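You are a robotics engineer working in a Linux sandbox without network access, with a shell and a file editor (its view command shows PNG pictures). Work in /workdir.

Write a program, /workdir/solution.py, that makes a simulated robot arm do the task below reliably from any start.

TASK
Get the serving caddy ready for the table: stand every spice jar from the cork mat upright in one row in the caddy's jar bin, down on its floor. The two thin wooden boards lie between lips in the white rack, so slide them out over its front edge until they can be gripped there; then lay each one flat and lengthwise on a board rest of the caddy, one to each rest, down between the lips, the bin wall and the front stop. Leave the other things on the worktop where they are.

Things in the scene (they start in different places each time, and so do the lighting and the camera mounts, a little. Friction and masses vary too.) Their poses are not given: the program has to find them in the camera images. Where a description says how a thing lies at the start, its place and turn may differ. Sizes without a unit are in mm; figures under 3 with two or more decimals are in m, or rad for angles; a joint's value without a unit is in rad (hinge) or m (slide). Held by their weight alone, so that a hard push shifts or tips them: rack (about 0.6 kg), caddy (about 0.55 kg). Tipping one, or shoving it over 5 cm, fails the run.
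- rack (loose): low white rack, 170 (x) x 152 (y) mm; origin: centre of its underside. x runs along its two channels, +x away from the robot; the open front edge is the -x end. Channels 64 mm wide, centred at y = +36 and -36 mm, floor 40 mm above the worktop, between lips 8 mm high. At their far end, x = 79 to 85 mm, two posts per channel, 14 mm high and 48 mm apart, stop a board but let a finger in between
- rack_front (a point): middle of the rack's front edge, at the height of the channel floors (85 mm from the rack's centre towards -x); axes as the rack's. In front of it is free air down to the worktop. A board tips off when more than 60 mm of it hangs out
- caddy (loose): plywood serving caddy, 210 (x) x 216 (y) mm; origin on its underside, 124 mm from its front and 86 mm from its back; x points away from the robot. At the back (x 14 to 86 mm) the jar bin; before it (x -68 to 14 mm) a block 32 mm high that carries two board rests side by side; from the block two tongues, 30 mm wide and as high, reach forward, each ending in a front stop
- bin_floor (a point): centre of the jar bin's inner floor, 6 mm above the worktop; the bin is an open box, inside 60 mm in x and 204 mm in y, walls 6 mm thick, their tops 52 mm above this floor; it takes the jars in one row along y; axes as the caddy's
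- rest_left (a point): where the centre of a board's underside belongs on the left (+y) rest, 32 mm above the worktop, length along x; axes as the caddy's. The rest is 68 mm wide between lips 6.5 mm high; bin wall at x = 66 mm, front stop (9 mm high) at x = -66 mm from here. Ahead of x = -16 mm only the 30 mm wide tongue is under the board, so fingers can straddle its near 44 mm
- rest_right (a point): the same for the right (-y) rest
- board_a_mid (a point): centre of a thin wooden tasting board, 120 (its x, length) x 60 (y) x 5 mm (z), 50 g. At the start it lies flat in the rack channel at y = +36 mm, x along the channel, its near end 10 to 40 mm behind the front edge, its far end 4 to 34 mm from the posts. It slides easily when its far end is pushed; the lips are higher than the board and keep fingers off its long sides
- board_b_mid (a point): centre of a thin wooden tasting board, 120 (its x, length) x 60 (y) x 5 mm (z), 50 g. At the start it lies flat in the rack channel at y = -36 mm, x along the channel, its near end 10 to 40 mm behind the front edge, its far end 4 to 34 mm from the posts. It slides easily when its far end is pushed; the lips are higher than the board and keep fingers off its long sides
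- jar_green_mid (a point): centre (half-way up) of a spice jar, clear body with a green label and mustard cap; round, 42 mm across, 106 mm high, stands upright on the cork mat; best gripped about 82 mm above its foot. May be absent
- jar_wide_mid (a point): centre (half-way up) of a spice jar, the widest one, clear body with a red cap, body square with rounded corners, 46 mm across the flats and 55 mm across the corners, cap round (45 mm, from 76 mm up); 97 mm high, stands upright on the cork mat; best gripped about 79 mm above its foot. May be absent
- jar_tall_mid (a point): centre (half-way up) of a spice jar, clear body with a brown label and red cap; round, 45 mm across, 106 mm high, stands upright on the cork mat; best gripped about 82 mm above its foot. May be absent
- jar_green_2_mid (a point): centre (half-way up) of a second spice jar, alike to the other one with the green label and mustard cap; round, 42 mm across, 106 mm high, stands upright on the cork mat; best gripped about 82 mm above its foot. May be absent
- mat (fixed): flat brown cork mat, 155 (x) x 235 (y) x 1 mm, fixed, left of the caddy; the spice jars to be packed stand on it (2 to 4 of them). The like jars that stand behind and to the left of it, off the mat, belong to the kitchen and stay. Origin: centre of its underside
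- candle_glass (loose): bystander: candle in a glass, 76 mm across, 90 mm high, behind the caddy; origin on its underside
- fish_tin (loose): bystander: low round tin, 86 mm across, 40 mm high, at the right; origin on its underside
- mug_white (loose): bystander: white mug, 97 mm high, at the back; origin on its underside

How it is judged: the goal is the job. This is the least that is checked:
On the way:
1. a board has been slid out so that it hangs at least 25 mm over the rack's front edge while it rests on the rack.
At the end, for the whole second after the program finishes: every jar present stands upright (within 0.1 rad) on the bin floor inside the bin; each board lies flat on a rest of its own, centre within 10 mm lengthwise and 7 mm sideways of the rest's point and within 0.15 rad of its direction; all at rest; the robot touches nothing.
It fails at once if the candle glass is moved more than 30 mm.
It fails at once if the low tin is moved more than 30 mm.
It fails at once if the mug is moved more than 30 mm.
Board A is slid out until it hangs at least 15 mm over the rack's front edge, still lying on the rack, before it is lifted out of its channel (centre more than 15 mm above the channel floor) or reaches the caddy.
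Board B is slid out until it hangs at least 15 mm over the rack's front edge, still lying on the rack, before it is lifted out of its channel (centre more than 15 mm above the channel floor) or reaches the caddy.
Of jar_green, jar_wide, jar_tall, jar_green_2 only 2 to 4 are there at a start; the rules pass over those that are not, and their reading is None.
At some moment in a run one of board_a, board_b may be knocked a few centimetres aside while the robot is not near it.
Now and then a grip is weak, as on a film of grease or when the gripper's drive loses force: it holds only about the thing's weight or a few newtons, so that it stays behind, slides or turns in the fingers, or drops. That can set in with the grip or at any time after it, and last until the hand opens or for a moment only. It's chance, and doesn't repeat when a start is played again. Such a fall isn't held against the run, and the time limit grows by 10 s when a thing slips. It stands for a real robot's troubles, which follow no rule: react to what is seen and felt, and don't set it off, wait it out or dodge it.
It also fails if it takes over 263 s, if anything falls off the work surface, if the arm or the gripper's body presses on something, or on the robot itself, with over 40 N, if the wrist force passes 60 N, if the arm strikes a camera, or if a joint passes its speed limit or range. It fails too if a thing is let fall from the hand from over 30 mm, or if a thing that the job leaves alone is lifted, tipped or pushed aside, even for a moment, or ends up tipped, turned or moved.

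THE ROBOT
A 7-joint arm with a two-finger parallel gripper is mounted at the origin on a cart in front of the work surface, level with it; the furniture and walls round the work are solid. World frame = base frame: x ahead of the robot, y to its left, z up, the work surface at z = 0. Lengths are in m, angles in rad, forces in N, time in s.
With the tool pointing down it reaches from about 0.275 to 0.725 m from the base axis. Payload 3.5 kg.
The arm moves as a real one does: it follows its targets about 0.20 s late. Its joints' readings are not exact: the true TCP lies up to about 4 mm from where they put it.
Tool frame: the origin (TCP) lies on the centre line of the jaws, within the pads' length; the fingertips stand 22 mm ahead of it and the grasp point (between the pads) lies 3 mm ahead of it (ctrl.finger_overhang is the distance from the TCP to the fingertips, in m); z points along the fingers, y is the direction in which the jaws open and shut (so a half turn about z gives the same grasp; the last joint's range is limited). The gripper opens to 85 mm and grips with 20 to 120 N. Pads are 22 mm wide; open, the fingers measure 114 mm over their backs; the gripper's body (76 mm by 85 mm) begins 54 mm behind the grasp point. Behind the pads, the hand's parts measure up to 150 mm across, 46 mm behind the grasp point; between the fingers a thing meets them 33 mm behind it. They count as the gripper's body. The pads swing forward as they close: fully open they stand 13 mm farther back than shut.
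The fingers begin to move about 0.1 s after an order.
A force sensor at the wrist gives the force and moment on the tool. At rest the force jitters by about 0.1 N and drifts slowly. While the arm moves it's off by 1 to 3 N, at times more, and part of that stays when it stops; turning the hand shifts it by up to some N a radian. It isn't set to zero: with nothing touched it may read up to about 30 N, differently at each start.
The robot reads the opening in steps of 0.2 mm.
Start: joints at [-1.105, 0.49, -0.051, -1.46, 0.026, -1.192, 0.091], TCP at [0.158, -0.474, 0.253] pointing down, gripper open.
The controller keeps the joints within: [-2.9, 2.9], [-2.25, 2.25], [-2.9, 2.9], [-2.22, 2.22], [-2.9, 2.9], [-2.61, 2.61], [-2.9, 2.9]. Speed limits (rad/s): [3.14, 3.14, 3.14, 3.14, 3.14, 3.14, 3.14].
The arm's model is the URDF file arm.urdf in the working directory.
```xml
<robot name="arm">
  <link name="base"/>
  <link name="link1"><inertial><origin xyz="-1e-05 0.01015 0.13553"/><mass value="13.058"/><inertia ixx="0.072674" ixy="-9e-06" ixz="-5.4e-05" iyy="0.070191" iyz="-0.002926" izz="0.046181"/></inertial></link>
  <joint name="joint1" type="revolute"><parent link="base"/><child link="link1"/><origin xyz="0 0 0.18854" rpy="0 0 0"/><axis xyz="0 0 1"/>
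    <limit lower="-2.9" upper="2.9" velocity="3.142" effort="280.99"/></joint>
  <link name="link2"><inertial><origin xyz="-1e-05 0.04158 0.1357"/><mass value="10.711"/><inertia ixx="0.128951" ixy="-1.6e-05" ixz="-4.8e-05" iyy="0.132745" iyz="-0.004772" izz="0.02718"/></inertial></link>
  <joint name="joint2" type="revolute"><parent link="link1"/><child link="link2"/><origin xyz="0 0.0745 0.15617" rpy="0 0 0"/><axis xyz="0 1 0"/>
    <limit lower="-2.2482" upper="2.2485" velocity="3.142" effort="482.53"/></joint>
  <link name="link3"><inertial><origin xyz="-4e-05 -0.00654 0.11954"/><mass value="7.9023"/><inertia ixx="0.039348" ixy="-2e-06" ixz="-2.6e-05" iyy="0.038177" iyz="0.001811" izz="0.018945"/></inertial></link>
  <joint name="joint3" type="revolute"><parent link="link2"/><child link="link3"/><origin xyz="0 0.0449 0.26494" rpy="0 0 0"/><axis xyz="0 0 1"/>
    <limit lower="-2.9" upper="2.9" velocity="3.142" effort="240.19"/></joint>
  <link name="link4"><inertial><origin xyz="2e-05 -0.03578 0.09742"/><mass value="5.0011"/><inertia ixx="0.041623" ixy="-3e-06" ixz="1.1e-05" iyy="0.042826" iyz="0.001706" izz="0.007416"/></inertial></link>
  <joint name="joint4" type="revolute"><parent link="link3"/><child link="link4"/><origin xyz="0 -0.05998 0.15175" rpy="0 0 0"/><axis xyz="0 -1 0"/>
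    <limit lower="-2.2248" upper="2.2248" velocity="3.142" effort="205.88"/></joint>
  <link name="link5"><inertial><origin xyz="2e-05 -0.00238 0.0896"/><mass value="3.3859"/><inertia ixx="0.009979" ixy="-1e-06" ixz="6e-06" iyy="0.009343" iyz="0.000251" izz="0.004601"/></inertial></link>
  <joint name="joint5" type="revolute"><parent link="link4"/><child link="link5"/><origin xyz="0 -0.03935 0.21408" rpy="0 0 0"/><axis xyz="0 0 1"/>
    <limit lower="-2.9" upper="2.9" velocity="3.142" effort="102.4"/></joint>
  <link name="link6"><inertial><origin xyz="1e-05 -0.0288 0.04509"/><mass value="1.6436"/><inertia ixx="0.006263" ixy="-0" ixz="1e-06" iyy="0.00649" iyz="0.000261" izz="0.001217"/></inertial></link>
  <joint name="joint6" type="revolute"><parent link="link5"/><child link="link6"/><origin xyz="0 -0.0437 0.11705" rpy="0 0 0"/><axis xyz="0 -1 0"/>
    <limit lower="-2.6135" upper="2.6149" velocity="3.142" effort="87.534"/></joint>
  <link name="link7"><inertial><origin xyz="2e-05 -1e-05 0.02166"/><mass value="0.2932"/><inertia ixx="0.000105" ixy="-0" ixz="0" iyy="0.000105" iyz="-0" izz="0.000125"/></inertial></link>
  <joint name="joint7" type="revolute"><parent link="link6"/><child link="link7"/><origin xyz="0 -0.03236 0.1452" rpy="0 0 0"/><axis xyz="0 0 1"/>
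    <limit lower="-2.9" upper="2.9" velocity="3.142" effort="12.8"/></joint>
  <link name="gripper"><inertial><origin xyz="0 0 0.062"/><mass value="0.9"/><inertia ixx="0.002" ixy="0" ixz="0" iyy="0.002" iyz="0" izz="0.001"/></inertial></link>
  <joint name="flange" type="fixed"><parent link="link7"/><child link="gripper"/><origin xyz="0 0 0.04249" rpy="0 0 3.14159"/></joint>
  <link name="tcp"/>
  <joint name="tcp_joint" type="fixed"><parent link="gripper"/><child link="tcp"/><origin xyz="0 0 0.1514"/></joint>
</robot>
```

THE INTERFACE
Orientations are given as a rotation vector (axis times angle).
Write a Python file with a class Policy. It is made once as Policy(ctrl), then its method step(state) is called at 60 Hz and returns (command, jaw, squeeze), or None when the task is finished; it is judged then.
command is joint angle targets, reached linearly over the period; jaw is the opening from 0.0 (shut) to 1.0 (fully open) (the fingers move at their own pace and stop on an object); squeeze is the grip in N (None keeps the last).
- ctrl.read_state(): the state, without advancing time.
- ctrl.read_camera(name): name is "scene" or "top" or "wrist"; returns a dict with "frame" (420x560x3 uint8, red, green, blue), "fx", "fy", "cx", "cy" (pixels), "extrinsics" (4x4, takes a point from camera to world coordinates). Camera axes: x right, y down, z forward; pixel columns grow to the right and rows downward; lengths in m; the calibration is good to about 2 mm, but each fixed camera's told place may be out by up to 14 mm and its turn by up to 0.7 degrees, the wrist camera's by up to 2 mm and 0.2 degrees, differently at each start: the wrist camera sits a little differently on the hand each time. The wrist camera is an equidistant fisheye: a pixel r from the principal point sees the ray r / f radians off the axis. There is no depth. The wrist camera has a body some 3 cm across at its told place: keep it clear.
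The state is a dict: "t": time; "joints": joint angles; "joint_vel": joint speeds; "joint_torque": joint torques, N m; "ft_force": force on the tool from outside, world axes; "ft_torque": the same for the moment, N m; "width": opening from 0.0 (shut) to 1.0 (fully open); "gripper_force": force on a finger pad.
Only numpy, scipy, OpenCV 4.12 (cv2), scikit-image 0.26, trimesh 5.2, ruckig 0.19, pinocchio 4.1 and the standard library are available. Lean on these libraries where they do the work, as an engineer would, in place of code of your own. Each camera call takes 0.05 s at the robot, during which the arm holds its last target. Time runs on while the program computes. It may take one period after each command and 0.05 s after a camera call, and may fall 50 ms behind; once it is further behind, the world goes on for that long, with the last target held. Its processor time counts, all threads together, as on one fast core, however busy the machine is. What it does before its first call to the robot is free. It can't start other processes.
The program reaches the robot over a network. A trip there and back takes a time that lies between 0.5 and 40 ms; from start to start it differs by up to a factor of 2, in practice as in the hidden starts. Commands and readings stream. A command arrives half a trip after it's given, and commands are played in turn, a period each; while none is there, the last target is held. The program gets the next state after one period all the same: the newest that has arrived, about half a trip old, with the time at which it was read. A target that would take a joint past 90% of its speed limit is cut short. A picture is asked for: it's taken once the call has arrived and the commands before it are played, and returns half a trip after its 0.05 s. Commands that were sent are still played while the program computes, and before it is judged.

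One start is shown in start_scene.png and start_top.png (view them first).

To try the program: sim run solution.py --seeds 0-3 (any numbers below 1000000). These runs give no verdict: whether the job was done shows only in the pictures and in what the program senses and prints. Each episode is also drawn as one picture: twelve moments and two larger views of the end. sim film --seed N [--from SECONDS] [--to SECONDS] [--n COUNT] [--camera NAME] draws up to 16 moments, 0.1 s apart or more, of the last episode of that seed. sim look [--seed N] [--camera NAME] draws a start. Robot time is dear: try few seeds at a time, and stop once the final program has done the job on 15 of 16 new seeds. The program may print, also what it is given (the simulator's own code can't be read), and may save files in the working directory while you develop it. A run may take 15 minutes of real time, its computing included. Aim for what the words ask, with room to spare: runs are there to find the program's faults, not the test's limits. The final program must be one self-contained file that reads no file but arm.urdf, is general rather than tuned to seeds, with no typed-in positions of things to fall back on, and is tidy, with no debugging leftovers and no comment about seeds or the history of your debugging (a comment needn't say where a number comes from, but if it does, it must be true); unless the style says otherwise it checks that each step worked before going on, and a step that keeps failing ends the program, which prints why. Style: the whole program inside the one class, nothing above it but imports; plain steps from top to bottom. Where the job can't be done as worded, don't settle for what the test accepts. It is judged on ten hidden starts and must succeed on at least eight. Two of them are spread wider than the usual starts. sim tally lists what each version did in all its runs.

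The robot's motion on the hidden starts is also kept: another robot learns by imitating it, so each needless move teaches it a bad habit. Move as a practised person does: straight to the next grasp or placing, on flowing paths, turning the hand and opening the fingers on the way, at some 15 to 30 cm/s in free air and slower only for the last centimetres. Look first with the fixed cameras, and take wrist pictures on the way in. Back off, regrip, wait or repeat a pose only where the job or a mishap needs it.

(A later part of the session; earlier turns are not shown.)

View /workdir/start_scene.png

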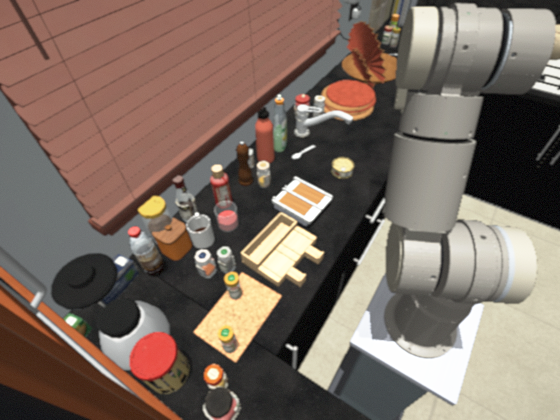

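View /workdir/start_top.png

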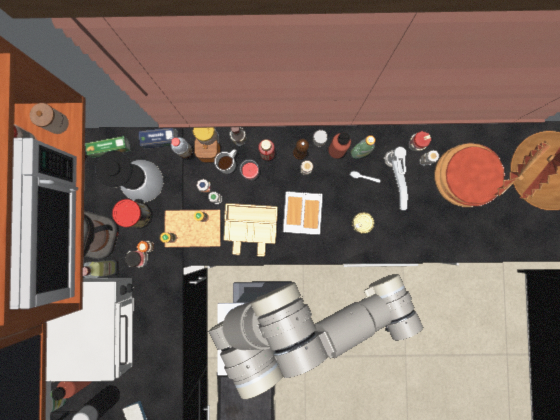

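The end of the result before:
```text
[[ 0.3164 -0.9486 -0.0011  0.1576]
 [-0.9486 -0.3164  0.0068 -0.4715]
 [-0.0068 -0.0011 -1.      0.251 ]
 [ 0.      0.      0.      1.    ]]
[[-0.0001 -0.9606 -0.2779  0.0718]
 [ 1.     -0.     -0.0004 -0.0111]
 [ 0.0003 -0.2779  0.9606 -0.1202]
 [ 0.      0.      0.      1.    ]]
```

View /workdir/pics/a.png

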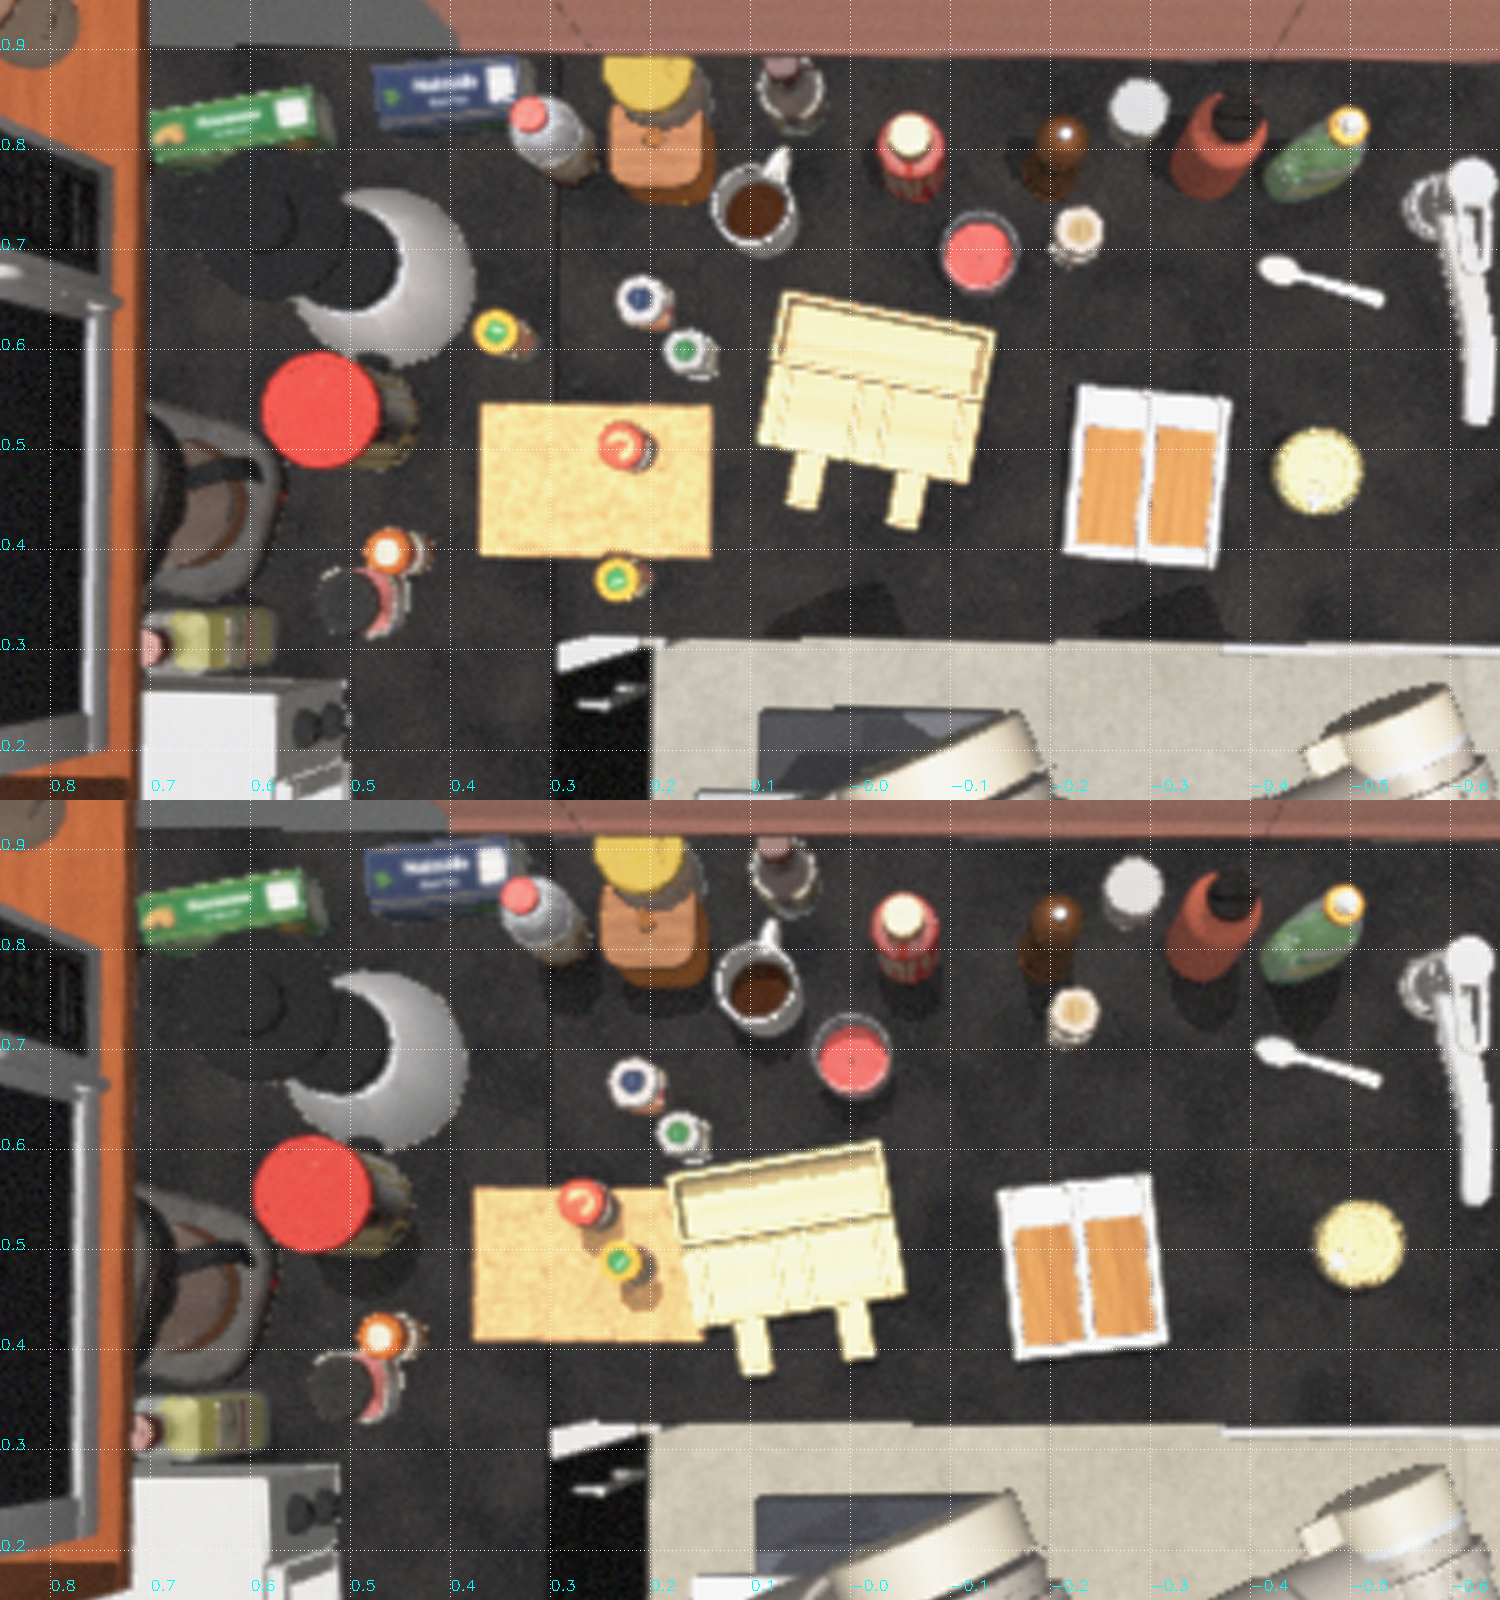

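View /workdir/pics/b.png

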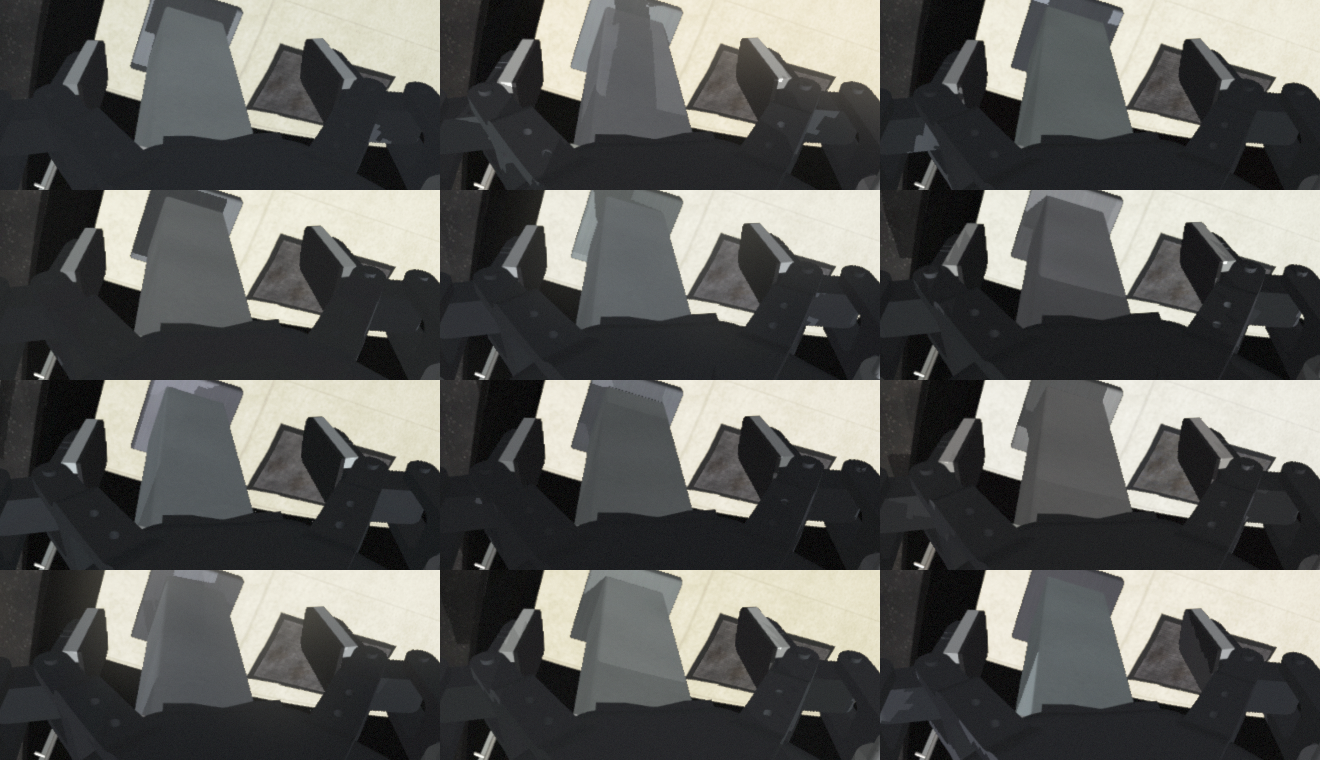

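```bash
cd /workdir; cat > dev/survey.py <<'E'
import numpy as np, pickle, pinocchio as pin
class Policy:
    def __init__(s, ctrl):
        s.c=ctrl; s.m=pin.buildModelFromUrdf('arm.urdf'); s.d=s.m.createData(); s.f=s.m.getFrameId('tcp')
        s.st=ctrl.read_state(); s.q=s.st['joints'].copy(); T=s.fk(s.q)
        s.p=np.r_[T[:3,3],np.arctan2(T[1,0],T[0,0])]; s.jaw=1.; s.log=[]; s.pics=[]; s.g=s.run()
    def fk(s,q):
        pin.framesForwardKinematics(s.m,s.d,q); return s.d.oMf[s.f].homogeneous.copy()
    def ik(s,p):
        c,n=np.cos(p[3]),np.sin(p[3]); R=np.array([[c,n,0],[n,-c,0],[0,0,-1]])
        for i in range(3):
            T=s.fk(s.q); e=np.r_[p[:3]-T[:3,3],pin.log3(R@T[:3,:3].T)]
            J=pin.computeFrameJacobian(s.m,s.d,s.q,s.f,pin.LOCAL_WORLD_ALIGNED); J[:,2]=0
            s.q=s.q+J.T@np.linalg.solve(J@J.T+1e-6*np.eye(6),e)
    def go(s,p,v=.2,wait=.5):
        p=np.array(p);a=s.p.copy();T=max(np.linalg.norm(p[:3]-a[:3])/v,abs(p[3]-a[3])/1.,.5);n=int(T*60)
        for i in range(1,n+1):
            u=i/n;s.p=a+(p-a)*u**3*(10-15*u+6*u*u);yield
        for i in range(int(wait*60)):yield
    def pic(s,n='wrist'):
        c=s.c.read_camera(n);c['name']=n;c['st']=s.c.read_state();c['st0']=s.st;c['p']=s.p.copy();s.pics.append(c)
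    def run(s):
        s.pic('top');s.pic('scene');s.pic()
        yield from s.go([.44,-.29,.17,0],wait=0);s.pic()
        yield from s.go([.46,-.29,.11,0]);s.pic()
        s.jaw=0
        yield from s.go([.52,-.29,.11,0],wait=1);s.pic()
        s.jaw=.75
        yield from s.go([.44,0,.19,0],wait=0);s.pic()
        yield from s.go([.44,0,.13,0]);s.pic()
        yield from s.go([.56,0,.19,1.57]);s.pic()
        yield from s.go([.47,.18,.2,1.57]);s.pic()
        yield from s.go([.47,.26,.16,1.57]);s.pic()
        s.jaw=0
        yield from s.go([.34,-.1,.17,0],wait=0)
        yield from s.go([.34,-.1,.032,0]);s.pic()
        f0=s.st['ft_force'][2]
        while s.st['ft_force'][2]-f0<3 and s.p[2]>.012:
            s.p[2]-=.008/60;yield
        for i in range(40):yield
        yield from s.go([.34,-.1,.06,0])
        pickle.dump((s.pics,s.log),open('data/sv.pkl','wb'))
    def step(s,st):
        s.st=st
        try: next(s.g)
        except StopIteration: return None
        s.ik(s.p); s.log.append((st,s.p.copy(),s.fk(st['joints'])[:3,3],s.q.copy(),s.jaw))
        return s.q,s.jaw,20
E
for s in 2 9 6; do time sim run dev/survey.py --seeds $s; mv data/sv.pkl data/sv$s.pkl; done
cat > dev/v2.py <<'E'
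import pickle,cv2,numpy as np
np.set_printoptions(precision=4,suppress=True,linewidth=150)
for s in (2,9,6):
    P,L=pickle.load(open(f'data/sv{s}.pkl','rb'))
    W=[p['frame'] for p in P[3:]]
    cv2.imwrite(f'pics/w{s}.png',np.vstack([np.hstack(W[i:i+3]) for i in range(0,9,3)])[...,::-1])
    print([round(p['st']['t']-p['st0']['t'],3) for p in P])
for st,p,x,q,j in L[-200:-40:3]: print(round(st['t'],3),p[:3],x,st['ft_force'],st['width'])
E
python dev/v2.py; python -c "import matplotlib"
```

View /workdir/pics/w2.png

View /workdir/pics/w6.png

```text
seed 2: ran (19.33 s)
  peaks (forces smoothed over 0.04 s; joint_speed as a share of its limit): {'wrist_N': 47.85, 'joint_speed': 0.57}
seed 2 drawn, picture: /workdir/pics/film_15_2.png
1 run
seed 9: ran (19.32 s)
  peaks (forces smoothed over 0.04 s; joint_speed as a share of its limit): {'wrist_N': 47.85, 'joint_speed': 0.57}
seed 9 drawn, picture: /workdir/pics/film_16_9.png
1 run
seed 6: ran (19.33 s)
  peaks (forces smoothed over 0.04 s; joint_speed as a share of its limit): {'wrist_N': 47.85, 'joint_speed': 0.57}
seed 6 drawn, picture: /workdir/pics/film_17_6.png
1 run
[0.05, 0.1, 0.158, 0.05, 0.05, 0.05, 0.05, 0.05, 0.058, 0.05, 0.05, 0.05]
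[0.05, 0.1, 0.15, 0.05, 0.058, 0.05, 0.05, 0.05, 0.05, 0.05, 0.05, 0.05]
[0.05, 0.1, 0.15, 0.058, 0.05, 0.05, 0.05, 0.05, 0.05, 0.05, 0.05, 0.058]
14.642 [ 0.34  -0.1    0.032] [ 0.3407 -0.0993  0.037 ] [-7.6795 18.6764  1.0105] 0.0
14.692 [ 0.34  -0.1    0.032] [ 0.3409 -0.0993  0.0354] [-7.5079 18.6107  2.1343] 0.0
14.742 [ 0.34  -0.1    0.032] [ 0.3412 -0.0993  0.0345] [-7.9032 18.6349  2.2158] 0.0
14.792 [ 0.34  -0.1    0.032] [ 0.3415 -0.0994  0.034 ] [-8.1266 18.9951  2.1816] 0.0
14.842 [ 0.34  -0.1    0.032] [ 0.3415 -0.0994  0.0336] [-8.0439 18.8116  2.3117] 0.0
14.892 [ 0.34  -0.1    0.032] [ 0.3414 -0.0994  0.0333] [-8.1911 19.0393  2.534 ] 0.0
14.942 [ 0.34  -0.1    0.032] [ 0.3413 -0.0994  0.033 ] [-8.1307 19.0262  2.3998] 0.0
15.05 [ 0.34   -0.1     0.0317] [ 0.3409 -0.0994  0.0325] [-8.1128 18.6771  2.3344] 0.0
15.1 [ 0.34   -0.1     0.0313] [ 0.3408 -0.0995  0.0324] [-7.8209 19.1116  2.3239] 0.0
15.15 [ 0.34   -0.1     0.0309] [ 0.3406 -0.0996  0.0322] [-7.6861 19.2121  2.4164] 0.0
15.2 [ 0.34   -0.1     0.0305] [ 0.3405 -0.0998  0.032 ] [-7.5634 19.1147  2.2528] 0.0
15.25 [ 0.34   -0.1     0.0301] [ 0.3404 -0.0999  0.0317] [-7.7745 18.9815  2.3139] 0.0
15.3 [ 0.34   -0.1     0.0297] [ 0.3403 -0.0999  0.0314] [-7.992  18.7358  2.371 ] 0.0
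15.35 [ 0.34   -0.1     0.0293] [ 0.3402 -0.0999  0.031 ] [-7.9548 18.7328  2.4955] 0.0
15.4 [ 0.34   -0.1     0.0289] [ 0.3402 -0.0999  0.0306] [-7.5647 19.1989  2.1976] 0.0
15.45 [ 0.34   -0.1     0.0285] [ 0.3401 -0.0999  0.0302] [-8.0727 18.9797  2.1067] 0.0
15.5 [ 0.34   -0.1     0.0281] [ 0.3401 -0.0999  0.0298] [-7.8155 18.7744  2.3133] 0.0
15.55 [ 0.34   -0.1     0.0277] [ 0.3401 -0.1     0.0294] [-7.9285 18.8901  1.9626] 0.0
15.6 [ 0.34   -0.1     0.0273] [ 0.34  -0.1    0.029] [-7.7929 18.991   1.9397] 0.0
15.65 [ 0.34   -0.1     0.0269] [ 0.34   -0.1     0.0286] [-7.9755 19.1558  2.4085] 0.0
15.7 [ 0.34   -0.1     0.0265] [ 0.34   -0.1     0.0282] [-8.0258 19.3819  2.3529] 0.0
15.75 [ 0.34   -0.1     0.0261] [ 0.34   -0.1     0.0278] [-7.7833 18.9352  2.2461] 0.0
15.8 [ 0.34   -0.1     0.0257] [ 0.34   -0.1     0.0274] [-7.7739 18.8582  2.3066] 0.0
15.85 [ 0.34   -0.1     0.0253] [ 0.34  -0.1    0.027] [-7.6321 18.8214  2.0166] 0.0
15.9 [ 0.34   -0.1     0.0249] [ 0.34   -0.1     0.0266] [-7.7339 19.0621  1.6572] 0.0
15.95 [ 0.34   -0.1     0.0245] [ 0.34   -0.1     0.0262] [-8.1112 18.938   2.1853] 0.0
16.0 [ 0.34   -0.1     0.0241] [ 0.34   -0.1     0.0258] [-7.8481 18.7799  2.269 ] 0.0
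16.05 [ 0.34   -0.1     0.0237] [ 0.34   -0.1     0.0254] [-8.0727 18.9021  2.3593] 0.0
16.1 [ 0.34   -0.1     0.0233] [ 0.3399 -0.1     0.025 ] [-8.4501 19.0638  2.4241] 0.0
16.15 [ 0.34   -0.1     0.0229] [ 0.3399 -0.1     0.0246] [-8.3125 18.9036  2.3973] 0.0
16.2 [ 0.34   -0.1     0.0225] [ 0.3399 -0.1     0.0242] [-7.9716 18.3796  2.4175] 0.0
16.25 [ 0.34   -0.1     0.0221] [ 0.3399 -0.1     0.0238] [-7.9932 18.6693  2.4076] 0.0
16.3 [ 0.34   -0.1     0.0217] [ 0.3399 -0.1     0.0234] [-8.1805 18.3292  2.2104] 0.0
16.35 [ 0.34   -0.1     0.0213] [ 0.3399 -0.1     0.023 ] [-8.2051 18.8933  2.3181] 0.0
16.4 [ 0.34   -0.1     0.0213] [ 0.3399 -0.1     0.0228] [-8.9295 21.4452 16.6176] 0.0
16.45 [ 0.34   -0.1     0.0213] [ 0.3399 -0.1     0.0228] [-10.2849  24.3262  32.9724] 0.0
16.5 [ 0.34   -0.1     0.0213] [ 0.3399 -0.1001  0.0228] [-11.0509  25.5548  38.1094] 0.0
16.55 [ 0.34   -0.1     0.0213] [ 0.3399 -0.1001  0.0228] [-11.2672  26.5854  41.3365] 0.0
16.6 [ 0.34   -0.1     0.0213] [ 0.3399 -0.1001  0.0227] [-11.7109  26.9498  43.977 ] 0.0
16.65 [ 0.34   -0.1     0.0213] [ 0.3399 -0.1001  0.0227] [-11.9079  27.4169  46.3116] 0.0
16.7 [ 0.34   -0.1     0.0213] [ 0.3399 -0.1001  0.0227] [-12.1344  27.5721  47.0331] 0.0
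16.75 [ 0.34   -0.1     0.0213] [ 0.3399 -0.1001  0.0227] [-12.2078  27.8254  47.9009] 0.0
16.8 [ 0.34   -0.1     0.0213] [ 0.3399 -0.1001  0.0227] [-12.3797  27.9282  48.3495] 0.0
16.85 [ 0.34   -0.1     0.0213] [ 0.3399 -0.1001  0.0227] [-12.299   28.0401  48.7288] 0.0
16.9 [ 0.34   -0.1     0.0213] [ 0.3399 -0.1001  0.0227] [-12.399   27.9137  48.881 ] 0.0
16.95 [ 0.34   -0.1     0.0213] [ 0.3399 -0.1001  0.0227] [-12.4655  28.1078  48.9914] 0.0
17.0 [ 0.34   -0.1     0.0213] [ 0.3399 -0.1001  0.0227] [-12.4164  28.042   48.9964] 0.0
17.05 [ 0.34   -0.1     0.0214] [ 0.3399 -0.1001  0.0227] [-12.4614  28.1064  49.0967] 0.0
17.1 [ 0.34   -0.1     0.0227] [ 0.3399 -0.1001  0.0227] [-12.4473  28.0769  48.9832] 0.0
17.15 [ 0.34  -0.1    0.026] [ 0.3399 -0.1001  0.0227] [-12.4615  28.1246  49.0202] 0.0
17.2 [ 0.34   -0.1     0.0314] [ 0.3399 -0.1001  0.0227] [-12.3995  27.7907  48.3885] 0.0
17.25 [ 0.34   -0.1     0.0383] [ 0.3398 -0.1     0.0229] [-8.2349 20.9698 13.0644] 0.0
17.3 [ 0.34   -0.1     0.0454] [ 0.3389 -0.0999  0.0238] [-8.8824 19.2861  0.5415] 0.0
17.35 [ 0.34   -0.1     0.0519] [ 0.3385 -0.0999  0.0273] [-8.8787 19.4438  0.92  ] 0.0

real	0m27.821s
user	0m0.035s
sys	0m0.008s

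real	0m34.152s
user	0m0.029s
sys	0m0.012s

real	0m33.793s
user	0m0.041s
sys	0m0.004s
Traceback (most recent call last):
  File "<string>", line 1, in <module>
    import matplotlib
ModuleNotFoundError: No module named 'matplotlib'
```

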